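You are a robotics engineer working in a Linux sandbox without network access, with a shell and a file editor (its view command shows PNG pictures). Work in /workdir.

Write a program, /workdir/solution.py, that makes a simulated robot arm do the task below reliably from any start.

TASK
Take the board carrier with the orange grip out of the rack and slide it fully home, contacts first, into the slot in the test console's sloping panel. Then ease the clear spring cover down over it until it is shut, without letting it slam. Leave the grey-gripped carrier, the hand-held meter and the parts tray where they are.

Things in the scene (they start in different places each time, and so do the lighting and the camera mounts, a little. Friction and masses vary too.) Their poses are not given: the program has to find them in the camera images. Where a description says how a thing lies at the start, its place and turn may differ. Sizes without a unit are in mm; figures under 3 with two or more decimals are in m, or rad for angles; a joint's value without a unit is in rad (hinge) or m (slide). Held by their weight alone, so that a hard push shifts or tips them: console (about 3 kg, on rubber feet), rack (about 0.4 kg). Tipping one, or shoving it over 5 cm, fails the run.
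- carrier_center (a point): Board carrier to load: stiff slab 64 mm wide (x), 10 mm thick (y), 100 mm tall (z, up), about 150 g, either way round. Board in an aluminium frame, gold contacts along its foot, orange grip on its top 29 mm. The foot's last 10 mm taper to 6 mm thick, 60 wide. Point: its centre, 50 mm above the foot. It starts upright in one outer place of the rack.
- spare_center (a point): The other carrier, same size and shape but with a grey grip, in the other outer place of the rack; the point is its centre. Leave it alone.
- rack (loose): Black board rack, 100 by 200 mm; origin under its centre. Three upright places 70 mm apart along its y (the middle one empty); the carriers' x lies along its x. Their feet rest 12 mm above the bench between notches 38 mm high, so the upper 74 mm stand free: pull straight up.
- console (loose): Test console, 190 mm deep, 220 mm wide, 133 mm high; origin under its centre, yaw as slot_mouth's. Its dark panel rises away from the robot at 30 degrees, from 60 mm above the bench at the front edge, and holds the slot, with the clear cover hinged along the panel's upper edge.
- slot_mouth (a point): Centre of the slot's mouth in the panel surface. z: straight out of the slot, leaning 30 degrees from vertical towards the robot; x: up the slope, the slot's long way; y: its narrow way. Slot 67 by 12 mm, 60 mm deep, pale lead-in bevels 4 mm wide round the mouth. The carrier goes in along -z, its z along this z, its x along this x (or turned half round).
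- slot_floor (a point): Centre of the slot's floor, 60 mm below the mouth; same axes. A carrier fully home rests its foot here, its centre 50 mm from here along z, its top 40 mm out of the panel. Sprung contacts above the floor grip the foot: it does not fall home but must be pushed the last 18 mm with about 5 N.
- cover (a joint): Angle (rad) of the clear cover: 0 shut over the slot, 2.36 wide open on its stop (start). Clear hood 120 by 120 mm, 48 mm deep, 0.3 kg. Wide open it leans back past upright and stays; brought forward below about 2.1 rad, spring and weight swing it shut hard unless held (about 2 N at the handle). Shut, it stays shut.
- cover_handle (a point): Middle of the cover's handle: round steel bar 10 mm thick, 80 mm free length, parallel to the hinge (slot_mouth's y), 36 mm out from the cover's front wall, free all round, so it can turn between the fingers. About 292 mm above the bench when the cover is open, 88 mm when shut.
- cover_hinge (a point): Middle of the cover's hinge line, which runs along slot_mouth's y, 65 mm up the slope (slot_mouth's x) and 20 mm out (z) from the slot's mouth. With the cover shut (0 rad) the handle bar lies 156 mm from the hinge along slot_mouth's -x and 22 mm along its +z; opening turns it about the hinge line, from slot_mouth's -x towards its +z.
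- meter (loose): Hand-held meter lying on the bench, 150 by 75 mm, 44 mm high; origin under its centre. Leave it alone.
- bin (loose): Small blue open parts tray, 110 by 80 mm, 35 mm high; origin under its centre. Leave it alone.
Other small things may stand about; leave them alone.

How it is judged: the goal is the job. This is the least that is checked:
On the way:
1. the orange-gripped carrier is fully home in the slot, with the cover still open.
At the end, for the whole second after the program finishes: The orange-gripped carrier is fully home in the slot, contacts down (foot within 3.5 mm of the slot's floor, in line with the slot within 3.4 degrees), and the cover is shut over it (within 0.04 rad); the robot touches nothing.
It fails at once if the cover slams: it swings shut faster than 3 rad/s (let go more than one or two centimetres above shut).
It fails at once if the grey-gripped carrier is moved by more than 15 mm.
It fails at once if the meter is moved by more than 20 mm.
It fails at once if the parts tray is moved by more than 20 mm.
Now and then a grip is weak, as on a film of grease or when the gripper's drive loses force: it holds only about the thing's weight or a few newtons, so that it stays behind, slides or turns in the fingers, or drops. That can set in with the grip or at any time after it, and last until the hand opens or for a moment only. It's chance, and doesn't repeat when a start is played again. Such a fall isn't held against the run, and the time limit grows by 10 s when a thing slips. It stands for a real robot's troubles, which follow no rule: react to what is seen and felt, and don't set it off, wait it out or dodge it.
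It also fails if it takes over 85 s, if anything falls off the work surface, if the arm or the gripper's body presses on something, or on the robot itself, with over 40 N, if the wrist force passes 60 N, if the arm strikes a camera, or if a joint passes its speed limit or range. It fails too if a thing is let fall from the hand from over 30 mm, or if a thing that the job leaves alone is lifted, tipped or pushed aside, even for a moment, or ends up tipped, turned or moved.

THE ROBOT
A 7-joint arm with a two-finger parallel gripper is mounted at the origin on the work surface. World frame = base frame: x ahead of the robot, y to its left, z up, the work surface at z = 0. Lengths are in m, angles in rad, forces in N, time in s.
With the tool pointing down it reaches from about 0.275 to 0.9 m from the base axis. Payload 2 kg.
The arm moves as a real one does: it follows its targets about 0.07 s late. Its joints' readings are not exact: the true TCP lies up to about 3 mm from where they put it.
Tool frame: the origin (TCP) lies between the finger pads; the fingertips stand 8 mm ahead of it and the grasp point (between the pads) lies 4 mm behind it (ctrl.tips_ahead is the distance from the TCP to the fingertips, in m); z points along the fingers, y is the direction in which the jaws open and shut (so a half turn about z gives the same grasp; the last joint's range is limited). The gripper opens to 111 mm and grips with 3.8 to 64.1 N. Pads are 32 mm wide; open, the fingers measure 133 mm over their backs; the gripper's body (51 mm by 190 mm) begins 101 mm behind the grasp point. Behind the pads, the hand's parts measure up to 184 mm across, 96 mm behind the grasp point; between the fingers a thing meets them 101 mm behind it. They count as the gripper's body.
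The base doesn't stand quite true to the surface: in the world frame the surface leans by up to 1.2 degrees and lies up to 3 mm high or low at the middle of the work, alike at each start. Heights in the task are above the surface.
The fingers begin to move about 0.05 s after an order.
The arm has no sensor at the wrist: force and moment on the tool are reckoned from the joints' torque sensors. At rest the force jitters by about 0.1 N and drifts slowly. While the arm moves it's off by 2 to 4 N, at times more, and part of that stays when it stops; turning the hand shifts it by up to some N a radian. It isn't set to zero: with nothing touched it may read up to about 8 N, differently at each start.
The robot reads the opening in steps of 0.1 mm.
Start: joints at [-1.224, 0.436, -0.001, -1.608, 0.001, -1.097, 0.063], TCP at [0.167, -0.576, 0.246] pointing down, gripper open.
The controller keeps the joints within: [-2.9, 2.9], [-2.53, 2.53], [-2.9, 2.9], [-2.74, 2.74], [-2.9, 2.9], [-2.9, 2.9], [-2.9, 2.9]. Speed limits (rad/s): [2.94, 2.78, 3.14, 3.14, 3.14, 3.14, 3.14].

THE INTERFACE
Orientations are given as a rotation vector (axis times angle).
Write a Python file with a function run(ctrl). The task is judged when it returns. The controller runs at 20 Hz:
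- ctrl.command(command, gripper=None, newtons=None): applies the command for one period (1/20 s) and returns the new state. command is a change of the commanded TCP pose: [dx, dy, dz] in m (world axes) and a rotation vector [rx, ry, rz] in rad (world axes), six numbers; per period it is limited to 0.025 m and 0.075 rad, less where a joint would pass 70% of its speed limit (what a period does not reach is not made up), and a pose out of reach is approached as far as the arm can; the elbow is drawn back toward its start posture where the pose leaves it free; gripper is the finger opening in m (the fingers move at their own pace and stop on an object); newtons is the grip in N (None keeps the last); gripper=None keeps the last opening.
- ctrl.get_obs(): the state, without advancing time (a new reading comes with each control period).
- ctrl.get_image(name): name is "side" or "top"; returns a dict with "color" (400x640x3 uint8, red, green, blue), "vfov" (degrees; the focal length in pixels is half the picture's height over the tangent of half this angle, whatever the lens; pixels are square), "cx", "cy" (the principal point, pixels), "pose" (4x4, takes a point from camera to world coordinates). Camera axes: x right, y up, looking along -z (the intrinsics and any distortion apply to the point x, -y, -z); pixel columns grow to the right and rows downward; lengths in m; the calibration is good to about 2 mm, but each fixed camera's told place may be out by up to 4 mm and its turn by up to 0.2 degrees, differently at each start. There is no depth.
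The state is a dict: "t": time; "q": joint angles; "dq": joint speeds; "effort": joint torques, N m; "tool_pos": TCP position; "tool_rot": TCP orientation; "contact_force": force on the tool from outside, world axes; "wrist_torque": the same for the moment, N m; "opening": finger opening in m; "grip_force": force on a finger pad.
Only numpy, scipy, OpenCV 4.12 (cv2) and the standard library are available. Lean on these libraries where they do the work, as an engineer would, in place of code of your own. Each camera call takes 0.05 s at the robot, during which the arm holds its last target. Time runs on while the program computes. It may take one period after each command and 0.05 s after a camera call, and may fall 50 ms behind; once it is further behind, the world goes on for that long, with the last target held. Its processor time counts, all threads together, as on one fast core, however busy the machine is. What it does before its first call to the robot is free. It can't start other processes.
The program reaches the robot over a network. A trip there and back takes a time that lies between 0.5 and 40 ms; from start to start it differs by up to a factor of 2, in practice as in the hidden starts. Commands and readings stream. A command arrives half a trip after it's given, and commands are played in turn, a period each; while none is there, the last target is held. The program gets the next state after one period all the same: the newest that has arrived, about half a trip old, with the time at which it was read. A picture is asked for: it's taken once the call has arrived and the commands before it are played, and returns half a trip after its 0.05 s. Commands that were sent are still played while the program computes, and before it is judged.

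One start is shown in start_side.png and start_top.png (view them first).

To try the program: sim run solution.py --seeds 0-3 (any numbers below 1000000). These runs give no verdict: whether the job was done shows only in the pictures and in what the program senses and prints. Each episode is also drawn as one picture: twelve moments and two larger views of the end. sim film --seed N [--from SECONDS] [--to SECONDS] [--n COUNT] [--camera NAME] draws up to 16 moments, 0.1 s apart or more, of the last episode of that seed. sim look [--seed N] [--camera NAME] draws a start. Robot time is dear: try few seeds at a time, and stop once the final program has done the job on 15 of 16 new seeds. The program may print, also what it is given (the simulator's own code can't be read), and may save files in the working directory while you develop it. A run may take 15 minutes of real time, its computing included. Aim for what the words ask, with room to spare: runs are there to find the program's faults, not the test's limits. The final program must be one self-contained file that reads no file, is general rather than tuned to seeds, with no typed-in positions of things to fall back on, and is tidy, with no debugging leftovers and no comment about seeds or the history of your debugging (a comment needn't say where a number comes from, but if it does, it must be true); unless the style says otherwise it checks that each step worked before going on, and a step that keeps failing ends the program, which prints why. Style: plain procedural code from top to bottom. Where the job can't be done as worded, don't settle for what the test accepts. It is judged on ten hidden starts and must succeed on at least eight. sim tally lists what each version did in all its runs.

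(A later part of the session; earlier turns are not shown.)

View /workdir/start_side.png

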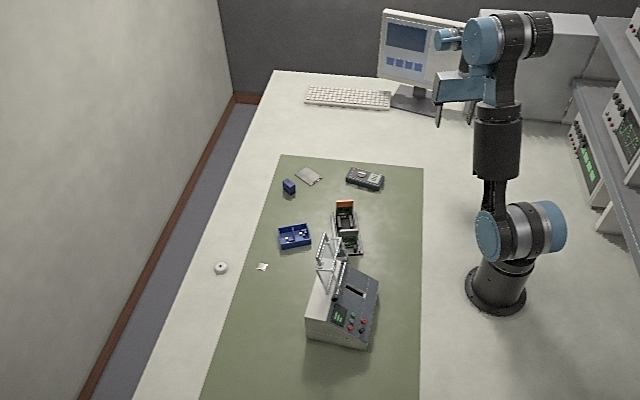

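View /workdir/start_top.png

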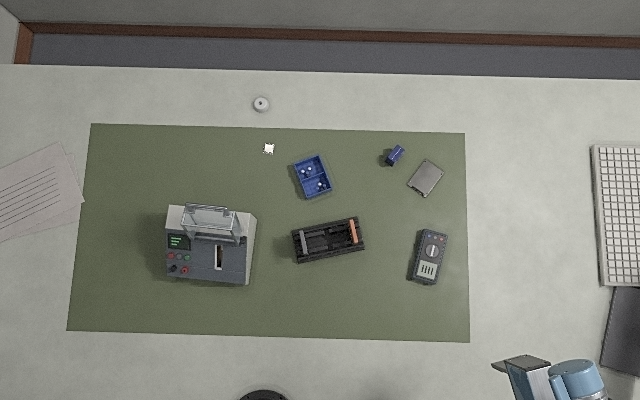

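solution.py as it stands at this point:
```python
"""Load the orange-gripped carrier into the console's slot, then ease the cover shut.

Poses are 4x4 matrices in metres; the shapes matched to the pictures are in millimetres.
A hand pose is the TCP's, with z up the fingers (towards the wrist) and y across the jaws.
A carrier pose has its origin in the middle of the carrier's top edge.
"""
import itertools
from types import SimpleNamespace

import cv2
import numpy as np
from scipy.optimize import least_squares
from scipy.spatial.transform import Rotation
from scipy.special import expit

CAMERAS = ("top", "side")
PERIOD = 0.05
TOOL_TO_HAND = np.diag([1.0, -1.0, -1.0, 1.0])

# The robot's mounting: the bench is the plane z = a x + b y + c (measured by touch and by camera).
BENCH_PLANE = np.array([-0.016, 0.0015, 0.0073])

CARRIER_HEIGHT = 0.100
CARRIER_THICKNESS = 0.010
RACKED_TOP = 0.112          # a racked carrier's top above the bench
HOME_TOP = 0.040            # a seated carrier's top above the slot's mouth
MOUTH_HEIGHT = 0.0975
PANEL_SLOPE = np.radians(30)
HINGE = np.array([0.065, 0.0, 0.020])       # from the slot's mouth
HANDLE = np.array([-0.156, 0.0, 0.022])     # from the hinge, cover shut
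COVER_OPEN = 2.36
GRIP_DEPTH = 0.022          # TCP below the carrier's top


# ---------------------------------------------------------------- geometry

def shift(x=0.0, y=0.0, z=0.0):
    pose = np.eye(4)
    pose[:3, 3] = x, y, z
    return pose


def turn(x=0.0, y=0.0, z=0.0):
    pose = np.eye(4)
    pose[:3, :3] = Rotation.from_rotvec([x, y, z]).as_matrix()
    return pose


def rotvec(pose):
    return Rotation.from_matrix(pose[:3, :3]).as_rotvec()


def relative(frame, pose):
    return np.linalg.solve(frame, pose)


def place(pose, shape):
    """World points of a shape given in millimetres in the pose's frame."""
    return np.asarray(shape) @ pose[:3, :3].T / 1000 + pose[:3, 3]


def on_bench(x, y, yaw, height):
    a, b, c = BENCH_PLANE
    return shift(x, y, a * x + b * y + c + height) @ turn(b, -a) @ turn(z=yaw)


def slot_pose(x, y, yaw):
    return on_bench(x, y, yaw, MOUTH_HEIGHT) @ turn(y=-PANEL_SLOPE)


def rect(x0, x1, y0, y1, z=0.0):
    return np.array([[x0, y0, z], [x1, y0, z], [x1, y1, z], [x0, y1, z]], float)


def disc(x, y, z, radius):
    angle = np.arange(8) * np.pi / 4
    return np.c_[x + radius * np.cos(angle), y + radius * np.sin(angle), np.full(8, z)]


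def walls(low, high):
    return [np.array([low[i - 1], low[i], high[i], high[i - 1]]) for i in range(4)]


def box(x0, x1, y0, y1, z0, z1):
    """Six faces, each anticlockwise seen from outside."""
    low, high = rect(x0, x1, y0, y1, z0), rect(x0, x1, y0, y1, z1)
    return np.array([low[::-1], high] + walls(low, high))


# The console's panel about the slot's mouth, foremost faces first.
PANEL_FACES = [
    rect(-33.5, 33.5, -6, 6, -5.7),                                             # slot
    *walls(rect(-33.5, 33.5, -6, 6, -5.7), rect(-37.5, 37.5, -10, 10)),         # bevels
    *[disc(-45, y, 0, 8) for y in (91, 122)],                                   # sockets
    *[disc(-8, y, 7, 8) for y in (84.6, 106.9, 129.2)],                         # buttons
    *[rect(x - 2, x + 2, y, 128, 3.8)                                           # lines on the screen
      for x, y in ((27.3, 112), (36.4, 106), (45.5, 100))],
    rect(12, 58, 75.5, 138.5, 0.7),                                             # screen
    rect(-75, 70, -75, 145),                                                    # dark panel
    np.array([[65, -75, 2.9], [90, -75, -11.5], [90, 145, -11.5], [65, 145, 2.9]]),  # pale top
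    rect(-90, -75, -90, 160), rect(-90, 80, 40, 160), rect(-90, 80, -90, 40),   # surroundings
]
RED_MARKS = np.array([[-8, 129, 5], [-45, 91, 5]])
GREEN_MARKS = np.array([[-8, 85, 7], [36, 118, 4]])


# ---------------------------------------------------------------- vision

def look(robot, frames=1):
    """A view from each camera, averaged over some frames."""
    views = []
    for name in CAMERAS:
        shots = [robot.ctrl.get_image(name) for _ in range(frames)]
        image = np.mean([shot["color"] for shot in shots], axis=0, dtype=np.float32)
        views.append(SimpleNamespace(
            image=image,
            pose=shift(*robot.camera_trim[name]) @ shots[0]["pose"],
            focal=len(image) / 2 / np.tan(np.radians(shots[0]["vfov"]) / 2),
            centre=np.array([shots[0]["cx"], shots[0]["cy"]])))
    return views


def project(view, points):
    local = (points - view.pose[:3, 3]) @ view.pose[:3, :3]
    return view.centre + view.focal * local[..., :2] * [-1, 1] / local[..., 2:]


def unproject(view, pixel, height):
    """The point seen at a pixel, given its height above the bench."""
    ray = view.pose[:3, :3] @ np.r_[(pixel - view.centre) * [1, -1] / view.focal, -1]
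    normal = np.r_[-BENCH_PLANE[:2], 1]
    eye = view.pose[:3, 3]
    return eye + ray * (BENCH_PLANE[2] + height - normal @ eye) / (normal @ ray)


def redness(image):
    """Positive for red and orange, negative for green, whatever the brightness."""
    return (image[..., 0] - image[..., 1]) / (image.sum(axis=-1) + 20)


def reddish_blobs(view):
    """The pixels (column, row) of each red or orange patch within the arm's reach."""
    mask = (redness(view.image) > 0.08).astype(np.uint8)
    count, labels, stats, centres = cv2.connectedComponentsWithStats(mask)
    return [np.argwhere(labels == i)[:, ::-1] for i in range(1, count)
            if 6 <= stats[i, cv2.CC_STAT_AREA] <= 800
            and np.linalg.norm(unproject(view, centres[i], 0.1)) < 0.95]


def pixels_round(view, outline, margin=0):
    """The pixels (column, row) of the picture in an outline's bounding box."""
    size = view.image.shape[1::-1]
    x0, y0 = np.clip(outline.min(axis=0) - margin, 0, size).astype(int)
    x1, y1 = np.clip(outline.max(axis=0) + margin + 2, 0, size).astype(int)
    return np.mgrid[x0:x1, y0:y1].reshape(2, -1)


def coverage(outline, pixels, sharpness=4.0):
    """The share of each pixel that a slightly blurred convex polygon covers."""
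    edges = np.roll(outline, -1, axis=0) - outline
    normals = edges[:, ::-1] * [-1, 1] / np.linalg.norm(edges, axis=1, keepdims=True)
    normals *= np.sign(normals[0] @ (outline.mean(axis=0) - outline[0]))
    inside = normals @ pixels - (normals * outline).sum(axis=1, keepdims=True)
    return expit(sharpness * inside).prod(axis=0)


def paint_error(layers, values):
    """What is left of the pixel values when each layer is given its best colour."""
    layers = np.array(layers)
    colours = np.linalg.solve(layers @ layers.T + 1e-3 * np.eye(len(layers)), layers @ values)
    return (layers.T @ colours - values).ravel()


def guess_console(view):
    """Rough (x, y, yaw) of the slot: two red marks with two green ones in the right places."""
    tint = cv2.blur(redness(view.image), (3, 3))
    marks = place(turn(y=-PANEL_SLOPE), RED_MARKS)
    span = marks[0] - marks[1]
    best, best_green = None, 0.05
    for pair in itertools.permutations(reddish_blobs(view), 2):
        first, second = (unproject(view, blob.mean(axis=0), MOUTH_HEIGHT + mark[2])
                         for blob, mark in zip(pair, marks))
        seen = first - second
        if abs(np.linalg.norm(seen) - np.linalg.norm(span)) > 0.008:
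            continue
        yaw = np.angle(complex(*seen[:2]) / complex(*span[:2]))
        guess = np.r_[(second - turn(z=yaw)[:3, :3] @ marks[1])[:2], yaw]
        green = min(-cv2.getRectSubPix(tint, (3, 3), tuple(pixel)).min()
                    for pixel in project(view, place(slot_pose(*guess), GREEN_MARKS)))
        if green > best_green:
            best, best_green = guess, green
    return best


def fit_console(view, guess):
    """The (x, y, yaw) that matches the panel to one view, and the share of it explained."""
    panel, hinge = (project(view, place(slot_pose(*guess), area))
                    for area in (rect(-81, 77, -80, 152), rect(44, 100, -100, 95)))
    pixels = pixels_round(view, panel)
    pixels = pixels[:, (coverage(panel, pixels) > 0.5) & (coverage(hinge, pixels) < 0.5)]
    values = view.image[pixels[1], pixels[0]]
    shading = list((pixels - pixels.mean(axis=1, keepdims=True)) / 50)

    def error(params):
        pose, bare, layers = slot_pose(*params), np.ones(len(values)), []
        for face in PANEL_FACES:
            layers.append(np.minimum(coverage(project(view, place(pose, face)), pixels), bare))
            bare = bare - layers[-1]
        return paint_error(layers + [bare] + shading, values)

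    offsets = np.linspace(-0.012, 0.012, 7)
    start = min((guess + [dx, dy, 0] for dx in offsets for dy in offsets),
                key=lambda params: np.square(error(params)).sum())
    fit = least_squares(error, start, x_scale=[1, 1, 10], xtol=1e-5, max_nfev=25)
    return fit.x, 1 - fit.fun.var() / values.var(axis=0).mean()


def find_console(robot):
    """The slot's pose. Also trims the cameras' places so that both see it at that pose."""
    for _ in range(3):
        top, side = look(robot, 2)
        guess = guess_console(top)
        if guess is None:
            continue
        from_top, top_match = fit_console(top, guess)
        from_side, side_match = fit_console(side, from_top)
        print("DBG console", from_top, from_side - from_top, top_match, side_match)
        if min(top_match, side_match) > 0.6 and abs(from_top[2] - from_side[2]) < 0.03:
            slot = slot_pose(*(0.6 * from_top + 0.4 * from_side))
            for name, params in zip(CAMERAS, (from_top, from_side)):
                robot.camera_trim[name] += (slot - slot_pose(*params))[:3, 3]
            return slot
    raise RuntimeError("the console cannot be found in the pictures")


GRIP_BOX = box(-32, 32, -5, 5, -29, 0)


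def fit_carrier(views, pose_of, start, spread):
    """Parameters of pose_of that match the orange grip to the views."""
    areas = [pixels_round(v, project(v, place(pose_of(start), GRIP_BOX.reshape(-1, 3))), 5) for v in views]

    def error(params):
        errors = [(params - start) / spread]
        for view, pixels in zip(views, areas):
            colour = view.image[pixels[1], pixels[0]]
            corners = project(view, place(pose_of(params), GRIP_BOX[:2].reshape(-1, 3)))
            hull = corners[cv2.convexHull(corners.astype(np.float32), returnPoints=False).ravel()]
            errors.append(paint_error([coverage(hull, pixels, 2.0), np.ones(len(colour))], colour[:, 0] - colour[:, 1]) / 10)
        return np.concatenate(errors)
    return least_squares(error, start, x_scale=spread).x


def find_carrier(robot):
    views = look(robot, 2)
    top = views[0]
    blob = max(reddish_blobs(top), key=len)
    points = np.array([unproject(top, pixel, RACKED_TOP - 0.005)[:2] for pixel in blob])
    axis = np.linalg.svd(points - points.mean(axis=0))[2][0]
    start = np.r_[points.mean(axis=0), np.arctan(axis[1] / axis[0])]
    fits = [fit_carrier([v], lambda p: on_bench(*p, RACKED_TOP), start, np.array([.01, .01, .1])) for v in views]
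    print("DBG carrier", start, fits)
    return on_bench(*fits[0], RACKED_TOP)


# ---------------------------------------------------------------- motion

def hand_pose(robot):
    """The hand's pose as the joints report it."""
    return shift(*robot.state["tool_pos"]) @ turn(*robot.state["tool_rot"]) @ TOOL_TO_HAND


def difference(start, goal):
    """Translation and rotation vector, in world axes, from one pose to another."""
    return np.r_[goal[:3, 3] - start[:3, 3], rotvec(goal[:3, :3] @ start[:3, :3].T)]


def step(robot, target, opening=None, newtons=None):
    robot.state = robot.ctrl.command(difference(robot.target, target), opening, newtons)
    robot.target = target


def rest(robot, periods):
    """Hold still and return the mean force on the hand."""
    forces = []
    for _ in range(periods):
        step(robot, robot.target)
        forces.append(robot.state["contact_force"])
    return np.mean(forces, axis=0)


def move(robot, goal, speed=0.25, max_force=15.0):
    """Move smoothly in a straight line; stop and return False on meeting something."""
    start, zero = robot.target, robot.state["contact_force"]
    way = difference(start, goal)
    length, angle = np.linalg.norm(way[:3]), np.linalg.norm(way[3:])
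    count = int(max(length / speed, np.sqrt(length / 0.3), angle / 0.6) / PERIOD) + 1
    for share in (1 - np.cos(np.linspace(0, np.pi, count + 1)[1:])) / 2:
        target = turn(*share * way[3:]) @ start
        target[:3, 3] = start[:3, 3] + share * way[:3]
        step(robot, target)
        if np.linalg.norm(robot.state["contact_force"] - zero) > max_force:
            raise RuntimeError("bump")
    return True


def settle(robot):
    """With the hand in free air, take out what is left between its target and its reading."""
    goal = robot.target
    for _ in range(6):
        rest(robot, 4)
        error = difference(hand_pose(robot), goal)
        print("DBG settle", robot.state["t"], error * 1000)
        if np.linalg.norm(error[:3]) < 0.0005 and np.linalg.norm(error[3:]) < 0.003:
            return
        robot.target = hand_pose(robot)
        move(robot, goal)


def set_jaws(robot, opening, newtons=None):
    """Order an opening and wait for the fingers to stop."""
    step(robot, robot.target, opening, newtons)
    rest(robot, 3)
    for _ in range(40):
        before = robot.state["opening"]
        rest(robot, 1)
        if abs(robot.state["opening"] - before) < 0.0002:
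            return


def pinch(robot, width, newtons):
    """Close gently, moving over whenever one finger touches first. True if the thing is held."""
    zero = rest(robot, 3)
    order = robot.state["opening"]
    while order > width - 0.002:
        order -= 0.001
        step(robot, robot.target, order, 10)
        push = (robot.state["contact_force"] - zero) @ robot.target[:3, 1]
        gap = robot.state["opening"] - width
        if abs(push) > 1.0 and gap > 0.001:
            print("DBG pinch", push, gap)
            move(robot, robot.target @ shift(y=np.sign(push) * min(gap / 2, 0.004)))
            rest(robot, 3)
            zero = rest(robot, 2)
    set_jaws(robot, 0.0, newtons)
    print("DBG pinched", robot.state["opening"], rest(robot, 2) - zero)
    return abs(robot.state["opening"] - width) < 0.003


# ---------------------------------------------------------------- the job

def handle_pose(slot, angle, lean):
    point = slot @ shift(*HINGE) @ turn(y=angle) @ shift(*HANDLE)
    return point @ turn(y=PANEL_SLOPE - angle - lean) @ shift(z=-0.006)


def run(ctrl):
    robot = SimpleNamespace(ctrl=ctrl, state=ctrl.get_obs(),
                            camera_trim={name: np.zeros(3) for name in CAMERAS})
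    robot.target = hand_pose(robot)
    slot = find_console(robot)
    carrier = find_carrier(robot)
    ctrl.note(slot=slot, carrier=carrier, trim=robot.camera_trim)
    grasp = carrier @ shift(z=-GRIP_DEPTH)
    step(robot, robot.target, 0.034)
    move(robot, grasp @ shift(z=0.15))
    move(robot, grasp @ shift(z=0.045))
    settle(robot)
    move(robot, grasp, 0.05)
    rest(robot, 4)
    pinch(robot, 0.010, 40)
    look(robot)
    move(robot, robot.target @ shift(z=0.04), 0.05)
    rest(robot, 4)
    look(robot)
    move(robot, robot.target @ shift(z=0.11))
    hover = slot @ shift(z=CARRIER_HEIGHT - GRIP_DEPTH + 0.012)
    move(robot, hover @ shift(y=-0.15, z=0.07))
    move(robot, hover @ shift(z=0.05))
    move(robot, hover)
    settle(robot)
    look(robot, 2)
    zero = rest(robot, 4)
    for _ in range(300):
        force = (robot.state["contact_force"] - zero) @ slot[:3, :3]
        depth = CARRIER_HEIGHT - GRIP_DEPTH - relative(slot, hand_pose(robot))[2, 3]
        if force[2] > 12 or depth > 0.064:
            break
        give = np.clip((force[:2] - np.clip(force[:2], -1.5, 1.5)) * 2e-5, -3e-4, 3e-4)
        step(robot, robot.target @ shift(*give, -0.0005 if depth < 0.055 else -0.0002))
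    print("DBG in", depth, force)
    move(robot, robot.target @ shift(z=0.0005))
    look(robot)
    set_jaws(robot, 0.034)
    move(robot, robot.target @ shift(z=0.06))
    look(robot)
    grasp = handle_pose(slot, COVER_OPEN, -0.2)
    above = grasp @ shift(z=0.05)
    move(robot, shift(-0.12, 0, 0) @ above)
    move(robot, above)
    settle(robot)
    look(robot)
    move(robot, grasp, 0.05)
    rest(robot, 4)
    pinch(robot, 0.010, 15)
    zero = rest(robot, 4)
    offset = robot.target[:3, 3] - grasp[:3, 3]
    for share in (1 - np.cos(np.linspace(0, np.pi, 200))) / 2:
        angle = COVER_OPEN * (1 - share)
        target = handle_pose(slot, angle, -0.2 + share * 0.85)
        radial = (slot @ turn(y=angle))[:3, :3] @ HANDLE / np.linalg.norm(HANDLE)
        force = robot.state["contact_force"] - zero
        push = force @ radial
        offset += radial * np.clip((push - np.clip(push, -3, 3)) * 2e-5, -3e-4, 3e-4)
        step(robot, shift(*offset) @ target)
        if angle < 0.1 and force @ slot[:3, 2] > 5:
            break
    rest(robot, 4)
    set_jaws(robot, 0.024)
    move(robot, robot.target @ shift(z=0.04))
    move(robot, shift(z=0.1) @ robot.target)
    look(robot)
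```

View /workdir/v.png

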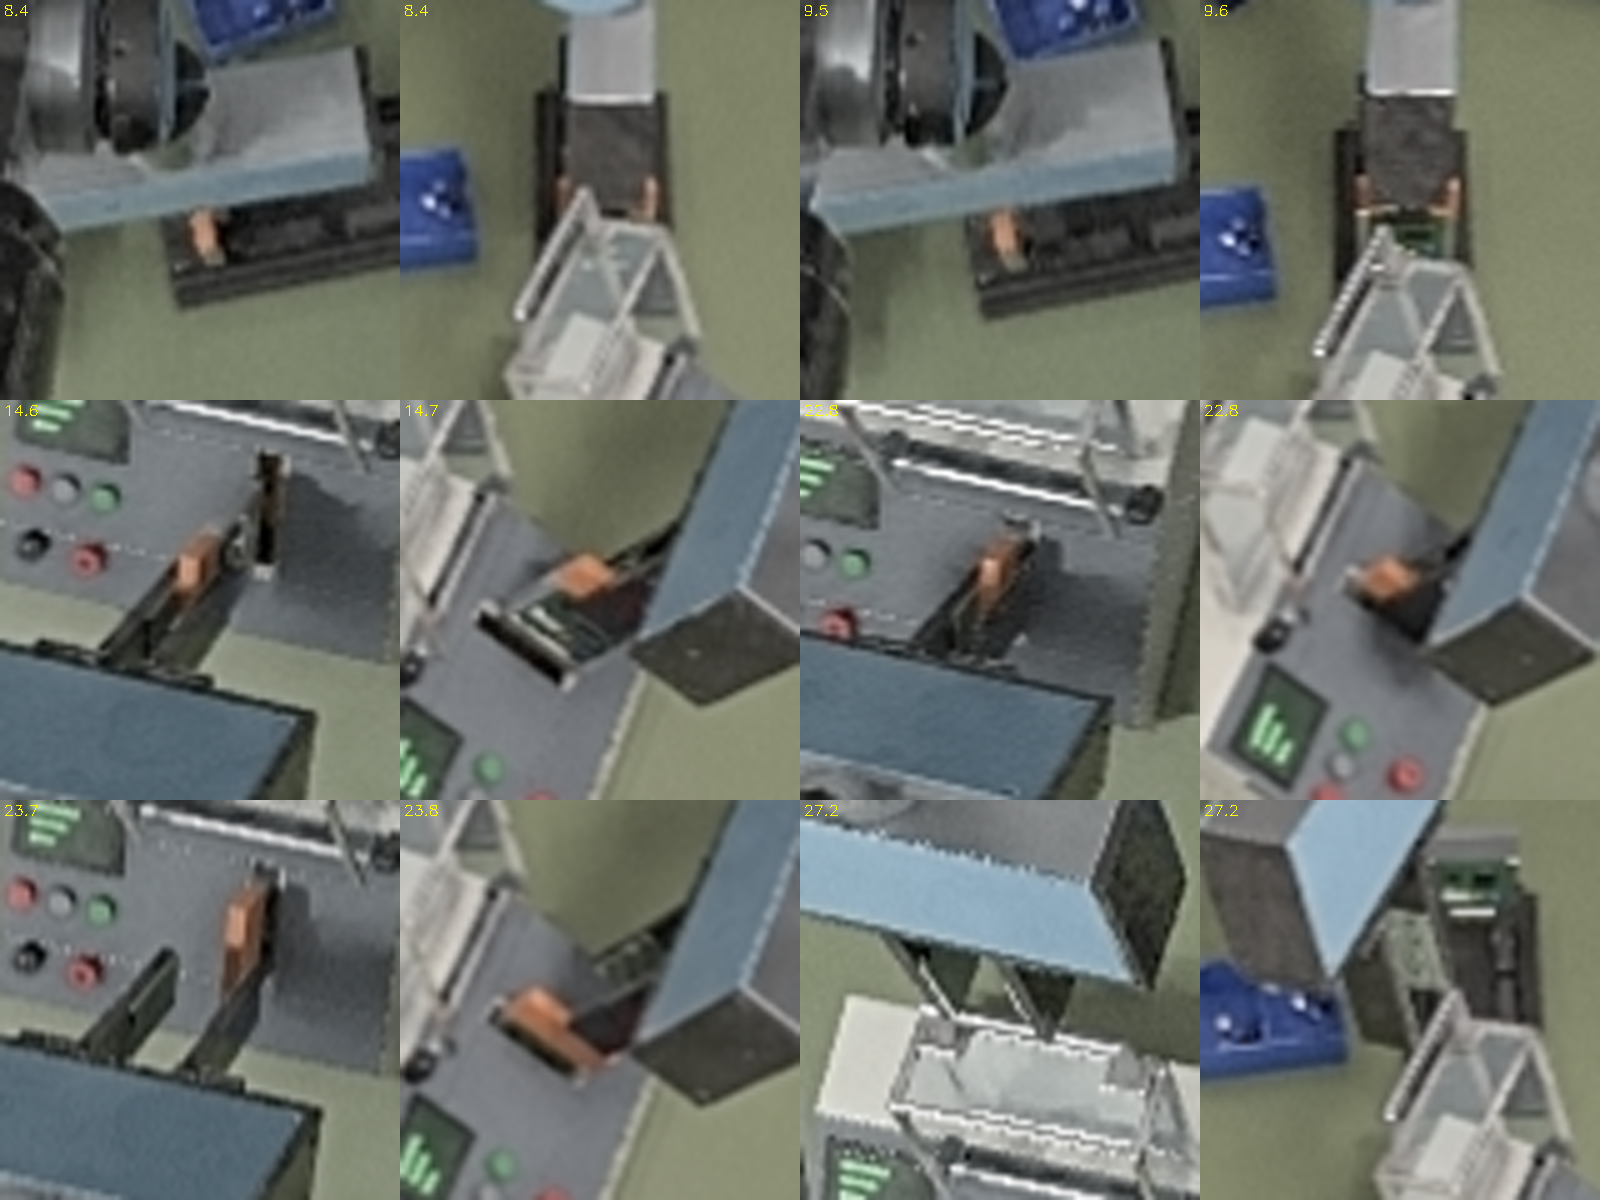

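```bash
cd /workdir; cat > ks.py <<'E'
import pickle
from solution import *
np.set_printoptions(precision=2,suppress=True,linewidth=170)
off=np.array([[0,0,.31],[0,.09,.528],[0,-.078,0],[0,0,.422],[0,-.05,0],[0,0,.35],[0,0,0]]);ax=np.array([[0,0,1],[0,1,0],[0,0,1],[0,-1,0],[0,0,1],[0,-1,0],[0,0,1.]])
q0=np.array([-1.224,0.436,0,-1.608,0,-1.097,0.063])
def fk(q):
    r=np.eye(3);p=np.zeros(3);P=[];A=[]
    for i in range(7):
        P.append(p);A.append(r@ax[i]);r=r@cv2.Rodrigues(ax[i]*q[i])[0];p=p+r@off[i]
    T=np.eye(4);T[:3,:3]=r@np.diag([-1,1,-1]);T[:3,3]=p
    return T,np.r_[np.cross(A,p-np.array(P)).T,np.array(A).T],np.array(P)
def swiv(q):
    P=fk(q)[2];s,e,w=P[1],P[3],P[5];u=(w-s)/np.linalg.norm(w-s);n=np.cross([0,0,1],u);n/=np.linalg.norm(n);return np.arctan2((e-s)@n,(e-s)@np.cross(u,n))
if __name__=='__main__':
    L=pickle.load(open('data/run_419836.pkl','rb'))['log'];print(fk(L[300]['q'])[0]-hand_pose(SimpleNamespace(state=L[300])),swiv(q0))
    X=[];Y=[]
    for a,b in zip(L[::4],L[4::4]):
        q=(a['q']+b['q'])/2;n=np.linalg.svd(fk(q)[1])[2][-1];n*=np.sign(n[2]);X.append(n*(q0-q));Y.append(n@(b['q']-a['q'])/4)
        if len(Y)%4==0:print(round(a['t'],1),q,n,round(Y[-1]*20,3),round(X[-1].sum(),2),round(swiv(q),2))
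    w=np.linalg.lstsq(X,Y,rcond=None)[0];print(w*20,np.std(Y),np.std(X@w-Y))
E
python3 ks.py
python3 - <<'E'
import subprocess,shutil,os
os.chdir('/workdir')
for s in range(26,110):
    shutil.move(subprocess.check_output(f'sim look --seed {s} --camera top',shell=True,text=True).split()[1],f'looks/top_{s}.png')
E
cat > lay.py <<'E'
from solution import *
import pickle
np.set_printoptions(precision=3,suppress=True,linewidth=170)
out=[]
for s in range(2,110):
    c=cv2.imread(f'looks/top_{s}.png')[...,::-1].astype('f4')
    m=((c[...,1]-c[...,2])/(c[...,1]+1)>.1)&(c[...,1]>c[...,0]+3);m=cv2.morphologyEx(m.astype('u1'),cv2.MORPH_OPEN,np.ones((3,3)))
    k=max(cv2.findContours(m,0,1)[0],key=cv2.contourArea);q=cv2.approxPolyN(cv2.convexHull(k),4).reshape(4,2).astype(float)
    q=np.array(sorted(q,key=lambda p:(p[0]<270,p[1]<230)));P=np.array([on_bench(x,y,0,0)[:3,3] for y in(-.575,.578) for x in(.24,.86)])
    v=SimpleNamespace(image=c,focal=446.6,centre=np.array([321.4,204.5]));T=shift(.41,-.14,1.32)@turn(y=-.173)@turn(z=-np.pi/2)
    def f(p): v.pose=shift(*p[:3])@T@turn(*p[3:]);return np.r_[(project(v,P)-q).ravel(),p[:3]*60]
    r=least_squares(f,np.zeros(6),loss='soft_l1');f(r.x)
    g=guess_console(v)
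    if g is None: print(s,'NO CONSOLE');continue
    p,mt=fit_console(v,g);B=sorted(reddish_blobs(v),key=len);pt=np.array([unproject(v,x,.107) for x in B[-1]]);a=np.linalg.svd(pt-pt.mean(0))[2][0]
    cp=np.r_[pt.mean(0)[:2],np.arctan(a[1]/a[0])];rel=relative(on_bench(*p,0),on_bench(*cp,0))[:2,3]
    out.append(np.r_[s,p,cp,rel,mt,len(B[-1]),len(B[-2]),p-g,abs(r.fun).max()])
out=np.array(out);np.save('data/lay.npy',out);print(out.min(0),out.max(0),sep='\n');print(out[np.argsort(-out[:,8])[:10]]);print(out[np.argsort(out[:,9])[:4]])
E
OMP_NUM_THREADS=1 python3 lay.py
```

```text
[[ 0.  0. -0.  0.]
 [ 0.  0. -0. -0.]
 [ 0.  0.  0.  0.]
 [ 0.  0.  0.  0.]] 0.07743784478430704
1.6 [-1.11  0.35  0.04 -1.74 -0.01 -1.05  0.02] [-0.54 -0.13  0.72 -0.16 -0.28  0.01  0.27] -0.035 0.01 0.06
2.4 [-0.71  0.23  0.2  -1.92 -0.06 -1.01 -0.02] [-0.61 -0.11  0.73 -0.15 -0.17  0.01  0.2 ] -0.139 0.1 0.0
3.2 [-0.36  0.33  0.34 -1.78 -0.12 -1.06 -0.05] [-0.57 -0.08  0.73 -0.16 -0.23 -0.01  0.25] -0.188 0.21 -0.06
4.0 [-0.23  0.45  0.26 -1.79 -0.14 -0.93 -0.08] [-0.51 -0.08  0.69 -0.16 -0.34 -0.01  0.34] -0.156 0.3 -0.05
4.8 [-0.17  0.51  0.18 -1.81 -0.11 -0.85 -0.1 ] [-0.48 -0.09  0.66 -0.16 -0.4  -0.    0.37] -0.115 0.38 -0.01
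5.6 [-0.13  0.53  0.13 -1.8  -0.08 -0.83 -0.13] [-0.47 -0.1   0.65 -0.16 -0.42  0.01  0.39] -0.085 0.45 0.02
6.4 [-0.1   0.58  0.08 -1.82 -0.07 -0.76 -0.15] [-0.44 -0.11  0.61 -0.16 -0.47  0.02  0.42] -0.063 0.47 0.04
7.2 [-0.08  0.58  0.06 -1.81 -0.04 -0.76 -0.17] [-0.43 -0.11  0.61 -0.16 -0.48  0.02  0.43] -0.048 0.51 0.05
8.0 [-0.07  0.59  0.04 -1.81 -0.03 -0.76 -0.18] [-0.43 -0.12  0.6  -0.16 -0.48  0.03  0.43] -0.036 0.54 0.06
8.9 [-0.06  0.55  0.02 -1.78 -0.02 -0.82 -0.19] [-0.45 -0.12  0.63 -0.16 -0.45  0.03  0.4 ] -0.025 0.58 0.07
9.9 [-0.05  0.48  0.02 -1.72 -0.01 -0.97 -0.2 ] [-0.49 -0.13  0.68 -0.16 -0.38  0.02  0.34] -0.019 0.63 0.07
10.7 [ 0.13  0.18 -0.08 -2.03 -0.04 -0.74  0.07] [-0.61 -0.14  0.7  -0.14 -0.22  0.01  0.21] -0.013 0.78 0.07
11.5 [ 0.35 -0.16  0.11 -2.55 -0.67 -0.45  1.22] [-0.68 -0.11  0.64 -0.09  0.23  0.07 -0.22] -0.062 1.22 0.03
12.3 [ 0.5   0.09  0.21 -2.45 -0.97 -0.49  1.75] [-0.66 -0.11  0.72 -0.13 -0.06 -0.05  0.09] -0.21 0.67 0.01
13.1 [ 0.64  0.16  0.06 -2.48 -1.19 -0.43  1.99] [-0.65 -0.12  0.71 -0.13 -0.11 -0.11  0.11] -0.139 0.76 0.02
13.9 [ 0.71  0.18 -0.03 -2.46 -1.18 -0.42  1.98] [-0.65 -0.13  0.7  -0.13 -0.14 -0.12  0.13] -0.135 0.81 0.04
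14.9 [ 0.78  0.19 -0.1  -2.45 -1.16 -0.41  1.97] [-0.65 -0.14  0.69 -0.12 -0.17 -0.13  0.14] -0.131 0.84 0.05
15.7 [ 0.83  0.23 -0.17 -2.44 -1.2  -0.37  2.  ] [-0.63 -0.15  0.68 -0.12 -0.21 -0.16  0.16] -0.097 0.84 0.07
16.5 [ 0.88  0.26 -0.24 -2.43 -1.24 -0.34  2.03] [-0.62 -0.16  0.67 -0.12 -0.24 -0.19  0.18] -0.076 0.84 0.1
17.3 [ 0.91  0.3  -0.3  -2.43 -1.29 -0.3   2.08] [-0.61 -0.18  0.66 -0.11 -0.26 -0.21  0.18] -0.052 0.85 0.12
18.1 [ 0.93  0.33 -0.34 -2.42 -1.36 -0.27  2.13] [-0.6  -0.19  0.66 -0.11 -0.25 -0.24  0.17] -0.013 0.93 0.14
18.9 [ 0.92  0.35 -0.36 -2.42 -1.45 -0.24  2.21] [-0.6  -0.2   0.68 -0.11 -0.19 -0.28  0.1 ] 0.055 1.17 0.15
19.7 [ 0.85  0.36 -0.32 -2.43 -1.56 -0.24  2.3 ] [-0.6  -0.19  0.71 -0.11 -0.06 -0.29 -0.  ] 0.152 1.53 0.13
20.5 [ 0.75  0.35 -0.22 -2.45 -1.65 -0.27  2.37] [-0.6  -0.16  0.72 -0.12  0.03 -0.28 -0.07] 0.186 1.67 0.09
21.3 [ 0.64  0.35 -0.12 -2.46 -1.72 -0.3   2.42] [-0.6  -0.14  0.72 -0.12  0.08 -0.27 -0.1 ] 0.167 1.68 0.05
22.1 [ 0.55  0.35 -0.02 -2.47 -1.77 -0.34  2.45] [-0.59 -0.11  0.73 -0.13  0.11 -0.26 -0.11] 0.132 1.6 0.01
23.0 [ 0.49  0.34  0.04 -2.49 -1.77 -0.36  2.46] [-0.59 -0.1   0.73 -0.13  0.11 -0.26 -0.1 ] 0.101 1.48 -0.01
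23.9 [ 0.55  0.17  0.12 -2.44 -1.05 -0.44  1.82] [-0.64 -0.11  0.71 -0.13 -0.14 -0.1   0.15] -0.174 0.57 0.01
24.7 [ 0.18  0.2   0.21 -1.8  -0.01 -1.22  0.6 ] [-0.62 -0.11  0.74 -0.14 -0.12  0.01  0.16] -0.137 0.57 0.01
25.5 [ 0.13  0.43  0.19 -1.42 -0.   -1.45  0.53] [-0.51 -0.11  0.75 -0.16 -0.26  0.02  0.26] -0.058 0.47 -0.01
26.3 [ 0.12  0.48  0.19 -1.31  0.02 -1.54  0.51] [-0.48 -0.11  0.76 -0.17 -0.28  0.02  0.27] -0.041 0.46 -0.01
27.1 [ 0.14  0.49  0.17 -1.31  0.02 -1.54  0.5 ] [-0.48 -0.11  0.76 -0.17 -0.29  0.03  0.27] -0.026 0.49 0.0
[-0.    0.6   0.58  0.66  0.55  0.55  0.  ] 0.0050886357260490275 0.0012161115246389366
35 NO CONSOLE
45 NO CONSOLE
54 NO CONSOLE
55 NO CONSOLE
56 NO CONSOLE
83 NO CONSOLE
103 NO CONSOLE
[ 2.     0.427 -0.033 -0.214  0.371 -0.427 -1.509 -0.217 -0.609  0.678 28.    13.    -0.002 -0.    -0.02   0.261]
[109.      0.614   0.271   0.22    0.665   0.288   0.609   0.26    0.081   0.874 187.     49.      0.005   0.003   0.04   14.729]
[[ 81.      0.515   0.209   0.046   0.467   0.288  -1.509  -0.043   0.081   0.759  28.     26.      0.      0.001  -0.002   1.161]
 [ 48.      0.454   0.158   0.089   0.496   0.      0.079   0.028  -0.161   0.744 148.     40.      0.003   0.001   0.016   0.358]
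 [ 79.      0.451   0.101  -0.2     0.482  -0.069   0.263   0.063  -0.161   0.808  98.     17.      0.001   0.001  -0.001   0.593]
 [  2.      0.543   0.13   -0.177   0.463  -0.033  -0.037  -0.049  -0.175   0.78  157.     28.      0.001   0.001   0.001   0.784]
 [ 72.      0.614  -0.033  -0.17    0.55   -0.204  -0.354  -0.034  -0.18    0.743 152.     30.      0.001   0.001  -0.002   0.587]
 [104.      0.557   0.162  -0.161   0.571  -0.027   0.179   0.044  -0.184   0.858 153.     38.      0.004   0.001   0.033   1.033]
 [ 71.      0.567   0.042   0.058   0.486  -0.151  -0.146  -0.092  -0.188   0.805  58.     28.     -0.      0.001  -0.005   1.792]
 [ 94.      0.543   0.1    -0.202   0.569  -0.097   0.549   0.064  -0.188   0.764 156.     25.      0.001   0.      0.007   1.767]
 [ 67.      0.468   0.018  -0.09    0.542  -0.187  -0.014   0.092  -0.198   0.822 154.     32.      0.004   0.001   0.022   2.088]
 [ 37.      0.544   0.027   0.087   0.435  -0.182  -0.207  -0.127  -0.199   0.81  123.     40.      0.003   0.001   0.01    1.392]]
[[ 47.      0.544   0.254  -0.171   0.627  -0.281   0.225   0.173  -0.513   0.678 161.     34.      0.002   0.002   0.002   1.002]
 [ 64.      0.591   0.126  -0.081   0.5    -0.215   0.088  -0.064  -0.348   0.691 124.     21.      0.001   0.003   0.001   1.052]
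 [ 21.      0.562   0.153  -0.182   0.616  -0.18   -0.169   0.113  -0.318   0.707  94.     26.      0.002   0.002   0.002   0.9  ]
 [ 63.      0.578   0.214  -0.      0.573  -0.181  -0.043  -0.004  -0.395   0.712  42.     27.     -0.      0.001  -0.013   0.442]]
```

```bash
cd /workdir; python3 -c "
from solution import *
S=[35,45,54,55,56,83,103,81,63,71]
t=[]
for s in S:
    c=cv2.imread(f'looks/top_{s}.png')[110:360,110:490];r=np.clip(redness(c[...,::-1].astype('f4'))*900+128,0,255).astype('u1');t+=[c,np.dstack([r]*3)]
cv2.imwrite('v.png',np.vstack([np.hstack(t[i:i+4]) for i in range(0,20,4)]))"
```

View /workdir/v.png

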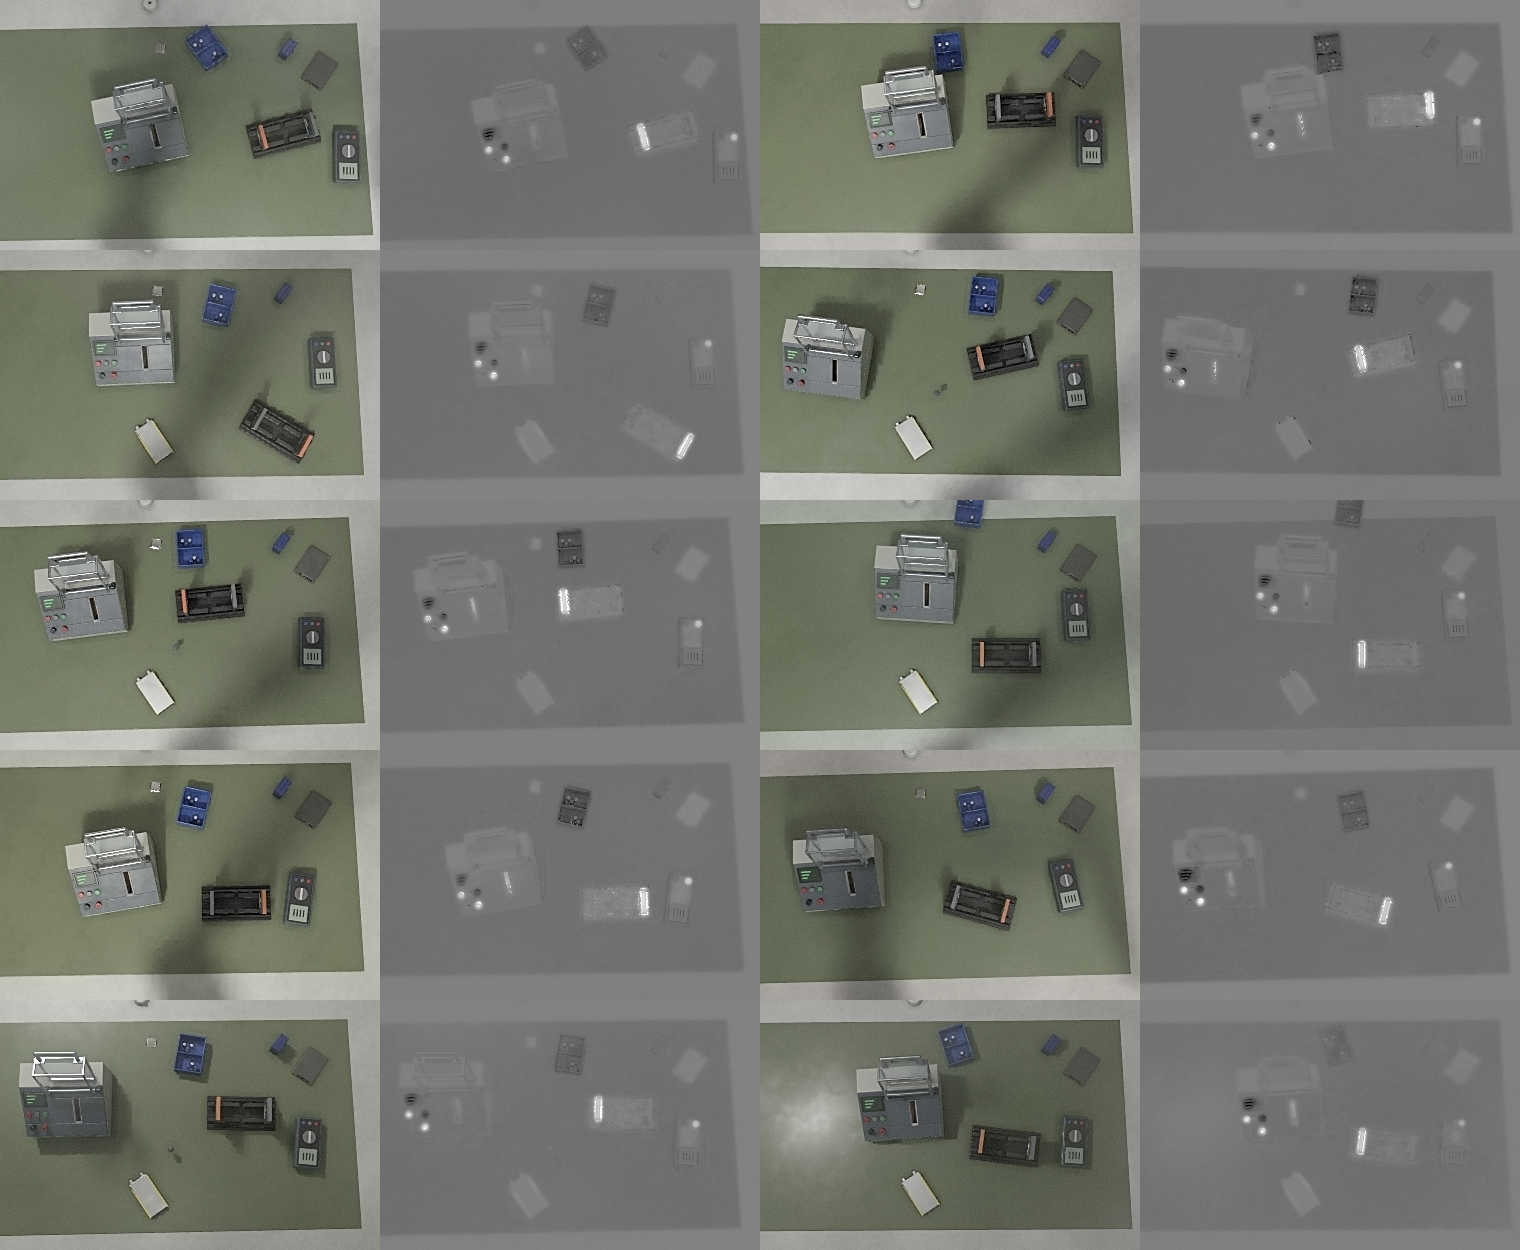

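```bash
cd /workdir; sed -i 's/redness(view.image) > 0.08/redness(view.image) > 0.045/; s/best, best_green = None, 0.05/best, best_green = None, 0.02/' solution.py; OMP_NUM_THREADS=1 python3 lay.py | head -8
cat > ks2.py <<'E'
from ks import *
from multiprocessing import Pool
W=np.array([0,1,1,1,1,1,0])*.03
def track(q,Ts):
    Q=[]
    for T in Ts:
        F,J,_=fk(q);Jp=np.linalg.pinv(J);q=q+Jp@difference(F,T)+(np.eye(7)-Jp@J)@(W*(q0-q));Q.append(q)
    return np.array(Q)
def line(A,B,n):
    w=difference(A,B);o=[]
    for s in np.linspace(0,1,n):
        T=turn(*s*w[3:])@A;T[:3,3]=A[:3,3]+s*w[:3];o.append(T)
    return o
def one(a):
    l,pitch,lean=a;slot=slot_pose(*l[1:4]);G=shift(z=-.022)@turn(y=pitch);g=on_bench(*l[4:7],.112)@G
    P=[fk(q0)[0],shift(z=.15)@g,g,shift(z=.15)@g,slot@shift(0,-.15,.18)@G,slot@shift(z=.16)@G,slot@shift(z=.11)@G,slot@shift(z=.075)@G,slot@shift(z=.04)@G,slot@shift(z=.04)@G,slot@shift(z=.1)@G]
    Q=track(q0,sum([line(a,b,50) for a,b in zip(P,P[1:])],[]))
    H=[handle_pose(slot,2.36*(1-s),-.2+s*(lean+.2))@turn(z=SG*np.pi/2) for s in np.linspace(0,1,180)]
    Q2=track(Q[-1],line(P[-1],H[0],100)+H+[H[-1]]*30+line(H[-1],H[-1]@shift(z=.03),20))
    return [[-x[:,3].min(),abs(x[:,4]).max(),x[:,5].max(),abs(x[:,6]).max(),abs(np.diff(x,axis=0)).max()*20] for x in(Q,Q2)]
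SG=1
L=list(np.load('data/lay.npy')[:30])+[[0,x,y,w,.5,-.2,0] for x in(.42,.52,.62) for y in(-.04,.27) for w in(-.22,0,.22)]
with Pool(4) as p:
  for pitch,lean in[(0,.7),(.17,.52),(.3,.3),(.4,0)]:
    r=np.array(p.map(one,[(l,pitch,lean) for l in L]));print(pitch,lean,'\n',np.percentile(r[:30],[50,90,100],axis=0).reshape(3,-1),'\n',r[30:].max(0).ravel())
    if pitch==0:
        for l,x in zip(L,r):print(np.array(l[1:4]),x.ravel())
E
OMP_NUM_THREADS=1 python3 ks2.py
```

```text
[  2.      0.427  -0.033  -0.214   0.331  -0.426  -0.556  -0.259  -0.613   0.597 156.     29.      0.     -0.001  -0.002   0.261]
[109.      0.615   0.271   0.219   0.665   0.      0.634   0.26   -0.16    0.878 252.     66.      0.005   0.003   0.041  14.729]
[[ 48.      0.454   0.158   0.089   0.494   0.      0.041   0.026  -0.16    0.748 221.     57.      0.003   0.001   0.017   0.358]
 [ 79.      0.451   0.101  -0.2     0.483  -0.071   0.225   0.065  -0.162   0.8   193.     40.      0.002   0.      0.015   0.593]
 [ 83.      0.61   -0.002  -0.084   0.446  -0.152  -0.036  -0.151  -0.163   0.782 188.     30.      0.001   0.001   0.004   0.489]
 [  2.      0.543   0.13   -0.177   0.464  -0.033  -0.063  -0.049  -0.174   0.781 244.     45.      0.003  -0.      0.013   0.784]
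 [ 72.      0.615  -0.033  -0.17    0.549  -0.204  -0.356  -0.036  -0.179   0.73  204.     47.      0.003   0.001   0.018   0.587]
 [ 71.      0.567   0.042   0.058   0.486  -0.147  -0.129  -0.092  -0.184   0.8   190.     36.      0.002   0.      0.01    1.792]
0 0.7 
 [[  2.47   0.9   -0.02   1.53   1.02   2.5    0.84   0.37   1.34   0.69]
 [  2.78   1.99   0.25   2.46   1.45   3.1    2.81   0.61   2.1    3.16]
 [  2.83   2.37   0.27   2.55   1.67   4.84  13.8    3.14  18.38 375.63]] 
 [ 2.84  2.13  0.31  2.46  1.7   3.1   2.45  1.37  4.75 10.64]
[ 0.54  0.13 -0.18] [ 2.46  1.01 -0.01  1.63  1.09  2.44  0.88  0.39  1.13  0.69]
[0.58 0.2  0.04] [ 2.31  0.56 -0.04  1.04  0.81  2.39  0.47  0.42  1.2   0.49]
[ 0.57  0.07 -0.19] [2.4  0.88 0.01 1.36 1.33 2.47 0.66 0.48 1.21 0.58]
[ 0.53  0.23 -0.1 ] [ 2.47  0.96 -0.08  1.68  1.16  2.36  0.79  0.25  1.05  0.59]
[ 0.54  0.21 -0.05] [ 2.43  0.91 -0.04  1.54  1.39  2.4   0.75  0.35  1.12  0.56]
[ 0.44  0.09 -0.12] [ 2.83  0.94  0.25  1.75  0.66  3.06  2.46 -0.03  1.65  1.29]
[0.45 0.14 0.13] [2.78 0.52 0.27 1.06 0.49 3.13 2.93 0.03 1.46 3.64]
[0.57 0.17 0.12] [ 2.26  0.29 -0.01  0.63  0.4   2.49  0.34  0.54  1.34  0.49]
[ 0.49  0.01 -0.15] [2.78 1.01 0.26 1.52 0.95 3.09 2.8  0.03 1.4  3.16]
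[ 0.43  0.23 -0.21] [ 2.68  1.48 -0.3   2.41  0.99  2.61  1.8  -0.41  2.06  1.04]
[ 0.61  0.1  -0.14] [ 2.3   0.53 -0.05  1.02  1.01  2.37  0.46  0.41  1.19  0.49]
[ 0.54  0.11 -0.1 ] [2.46 1.15 0.04 1.62 1.04 2.51 0.86 0.52 1.22 0.85]
[0.5  0.19 0.16] [ 2.64  2.07 -0.09  2.28  0.96  2.63  1.75  0.68  2.05  2.29]
[ 0.46  0.1  -0.2 ] [ 2.67  2.03 -0.32  2.55  1.01  2.94  2.33 -0.27  2.12  1.61]
[ 0.45  0.17 -0.07] [ 2.67  1.98 -0.3   2.51  1.24  2.9   2.32 -0.28  2.1   1.54]
[ 0.59  0.03 -0.06] [2.27 0.25 0.02 0.64 0.41 2.55 0.28 0.6  1.44 0.49]
[ 0.52  0.24 -0.18] [ 2.49  0.91 -0.14  1.77  1.67  2.31  0.82  0.14  1.11  0.62]
[ 0.53  0.26 -0.19] [ 2.47  0.89 -0.18  1.75  1.45  2.25  0.73  0.08  1.17  0.61]
[0.57 0.16 0.01] [ 2.33  0.63 -0.02  1.08  1.1   2.44  0.5   0.47  1.23  0.5 ]
[ 0.56  0.15 -0.18] [ 2.41  0.84 -0.06  1.5   1.5   2.37  0.71  0.31  1.09  0.55]
[0.46 0.14 0.07] [2.78 0.88 0.25 1.51 0.67 3.08 2.68 0.01 1.49 2.1 ]
[ 0.47  0.26 -0.17] [ 2.56  0.99 -0.12  1.92  1.39  2.38  1.23  0.17  1.23  0.96]
[0.5  0.21 0.01] [2.5  1.29 0.03 1.87 1.09 2.49 1.14 0.45 1.16 1.32]
[ 0.58  0.14 -0.06] [ 2.34  0.66 -0.03  1.15  1.39  2.41  0.52  0.44  1.2   0.5 ]
[0.45 0.13 0.09] [2.78 0.44 0.27 1.01 0.44 3.14 2.9  0.02 1.47 3.19]
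[ 0.5   0.01 -0.08] [  2.76   2.37  -0.04   2.45   1.19   4.84  13.8    3.14  18.38 375.63]
[ 0.47  0.13 -0.2 ] [ 2.64  1.93 -0.3   2.52  1.48  2.85  2.24 -0.31  2.1   1.41]
[ 0.59  0.02 -0.1 ] [2.29 0.35 0.01 0.65 0.44 2.53 0.35 0.59 1.38 0.49]
[0.54 0.07 0.04] [2.42 0.62 0.08 0.83 0.64 2.67 0.49 0.72 1.42 0.69]
[ 0.6   0.1  -0.01] [ 2.24  0.27 -0.02  0.63  0.43  2.46  0.34  0.52  1.33  0.48]
[ 0.42 -0.04 -0.22] [ 2.84  0.85  0.31  0.7   0.51  3.1   1.33  1.2   1.82 10.64]
[ 0.42 -0.04  0.  ] [ 2.61  1.88 -0.03  2.11  0.8   3.09  0.92  1.37  1.64  1.3 ]
[ 0.42 -0.04  0.22] [ 2.47  1.57 -0.28  2.08  0.74  2.7   1.93 -0.33  4.75  1.19]
[ 0.42  0.27 -0.22] [ 2.65  1.01 -0.2   2.11  1.21  2.47  1.52 -0.36  1.59  0.77]
[0.42 0.27 0.  ] [ 2.65  1.73 -0.31  2.46  1.12  2.72  2.07 -0.36  2.07  1.2 ]
[0.42 0.27 0.22] [ 2.64  2.04 -0.27  2.46  0.84  2.94  2.45 -0.24  2.08  1.72]
[ 0.52 -0.04 -0.22] [ 2.68  2.13 -0.04  2.27  1.7   2.67  1.85  0.75  2.1   5.15]
[ 0.52 -0.04  0.  ] [2.41 0.57 0.09 0.98 0.65 2.8  0.3  0.78 1.88 1.17]
[ 0.52 -0.04  0.22] [ 2.34  1.08 -0.09  1.45  0.65  2.52  2.07 -0.25  4.43  1.11]
[ 0.52  0.27 -0.22] [ 2.46  0.87 -0.21  1.79  1.3   2.24  0.77  0.02  1.26  0.63]
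[0.52 0.27 0.  ] [ 2.46  0.94 -0.07  1.62  1.55  2.35  0.71  0.28  1.07  0.57]
[0.52 0.27 0.22] [ 2.36  0.73 -0.    1.15  1.05  2.46  0.52  0.5   1.24  0.51]
[ 0.62 -0.04 -0.22] [ 2.19  0.15 -0.03  0.47  0.35  2.45  0.29  0.51  1.38  0.46]
[ 0.62 -0.04  0.  ] [ 2.17  0.44 -0.03  0.75  0.42  2.57  0.2   0.55  1.78  0.36]
[ 0.62 -0.04  0.22] [ 2.16  0.56 -0.11  1.06  0.5   2.38  2.1  -0.1   4.25  3.1 ]
[ 0.62  0.27 -0.22] [ 2.22  0.73 -0.28  1.44  1.09  2.08  0.52  0.    1.12  0.55]
[0.62 0.27 0.  ] [ 2.19  0.47 -0.16  1.03  0.94  2.18  0.4   0.23  1.08  0.5 ]
[0.62 0.27 0.22] [ 2.12  0.16 -0.1   0.5   0.42  2.31  0.28  0.4   1.34  0.52]
0.17 0.52 
 [[ 2.29  0.35 -0.27  0.79  0.54  2.41  0.49  0.17  1.23  0.53]
 [ 2.45  0.54 -0.16  1.28  1.15  2.78  2.32  0.41  1.42  2.93]
 [ 2.51  0.58 -0.14  1.53  1.27  2.97  2.64  0.62  1.61 20.68]] 
 [ 2.52  0.54 -0.09  1.61  1.1   3.04  3.76  0.33  4.29 16.92]
0.3 0.3 
 [[ 2.17  0.21 -0.47  0.56  0.43  2.27  0.17 -0.18  1.2   0.47]
 [ 2.33  0.34 -0.37  1.03  0.95  2.48  0.35 -0.06  1.36  0.54]
 [ 2.4   0.39 -0.35  1.23  0.99  2.53  0.39 -0.04  1.42  0.59]] 
 [ 2.38  0.29 -0.32  1.33  0.98  2.63  0.73  0.04  2.74  0.61]
0.4 0 
 [[ 2.09  0.21 -0.61  0.5   0.44  2.08  0.1  -0.61  1.21  0.41]
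 [ 2.25  0.38 -0.52  0.89  0.79  2.27  0.12 -0.52  1.39  0.47]
 [ 2.32  0.44 -0.5   1.05  0.92  2.31  0.13 -0.5   1.46  0.48]] 
 [ 2.3   0.21 -0.47  1.15  0.88  2.39  0.22 -0.46  1.98  0.48]
```

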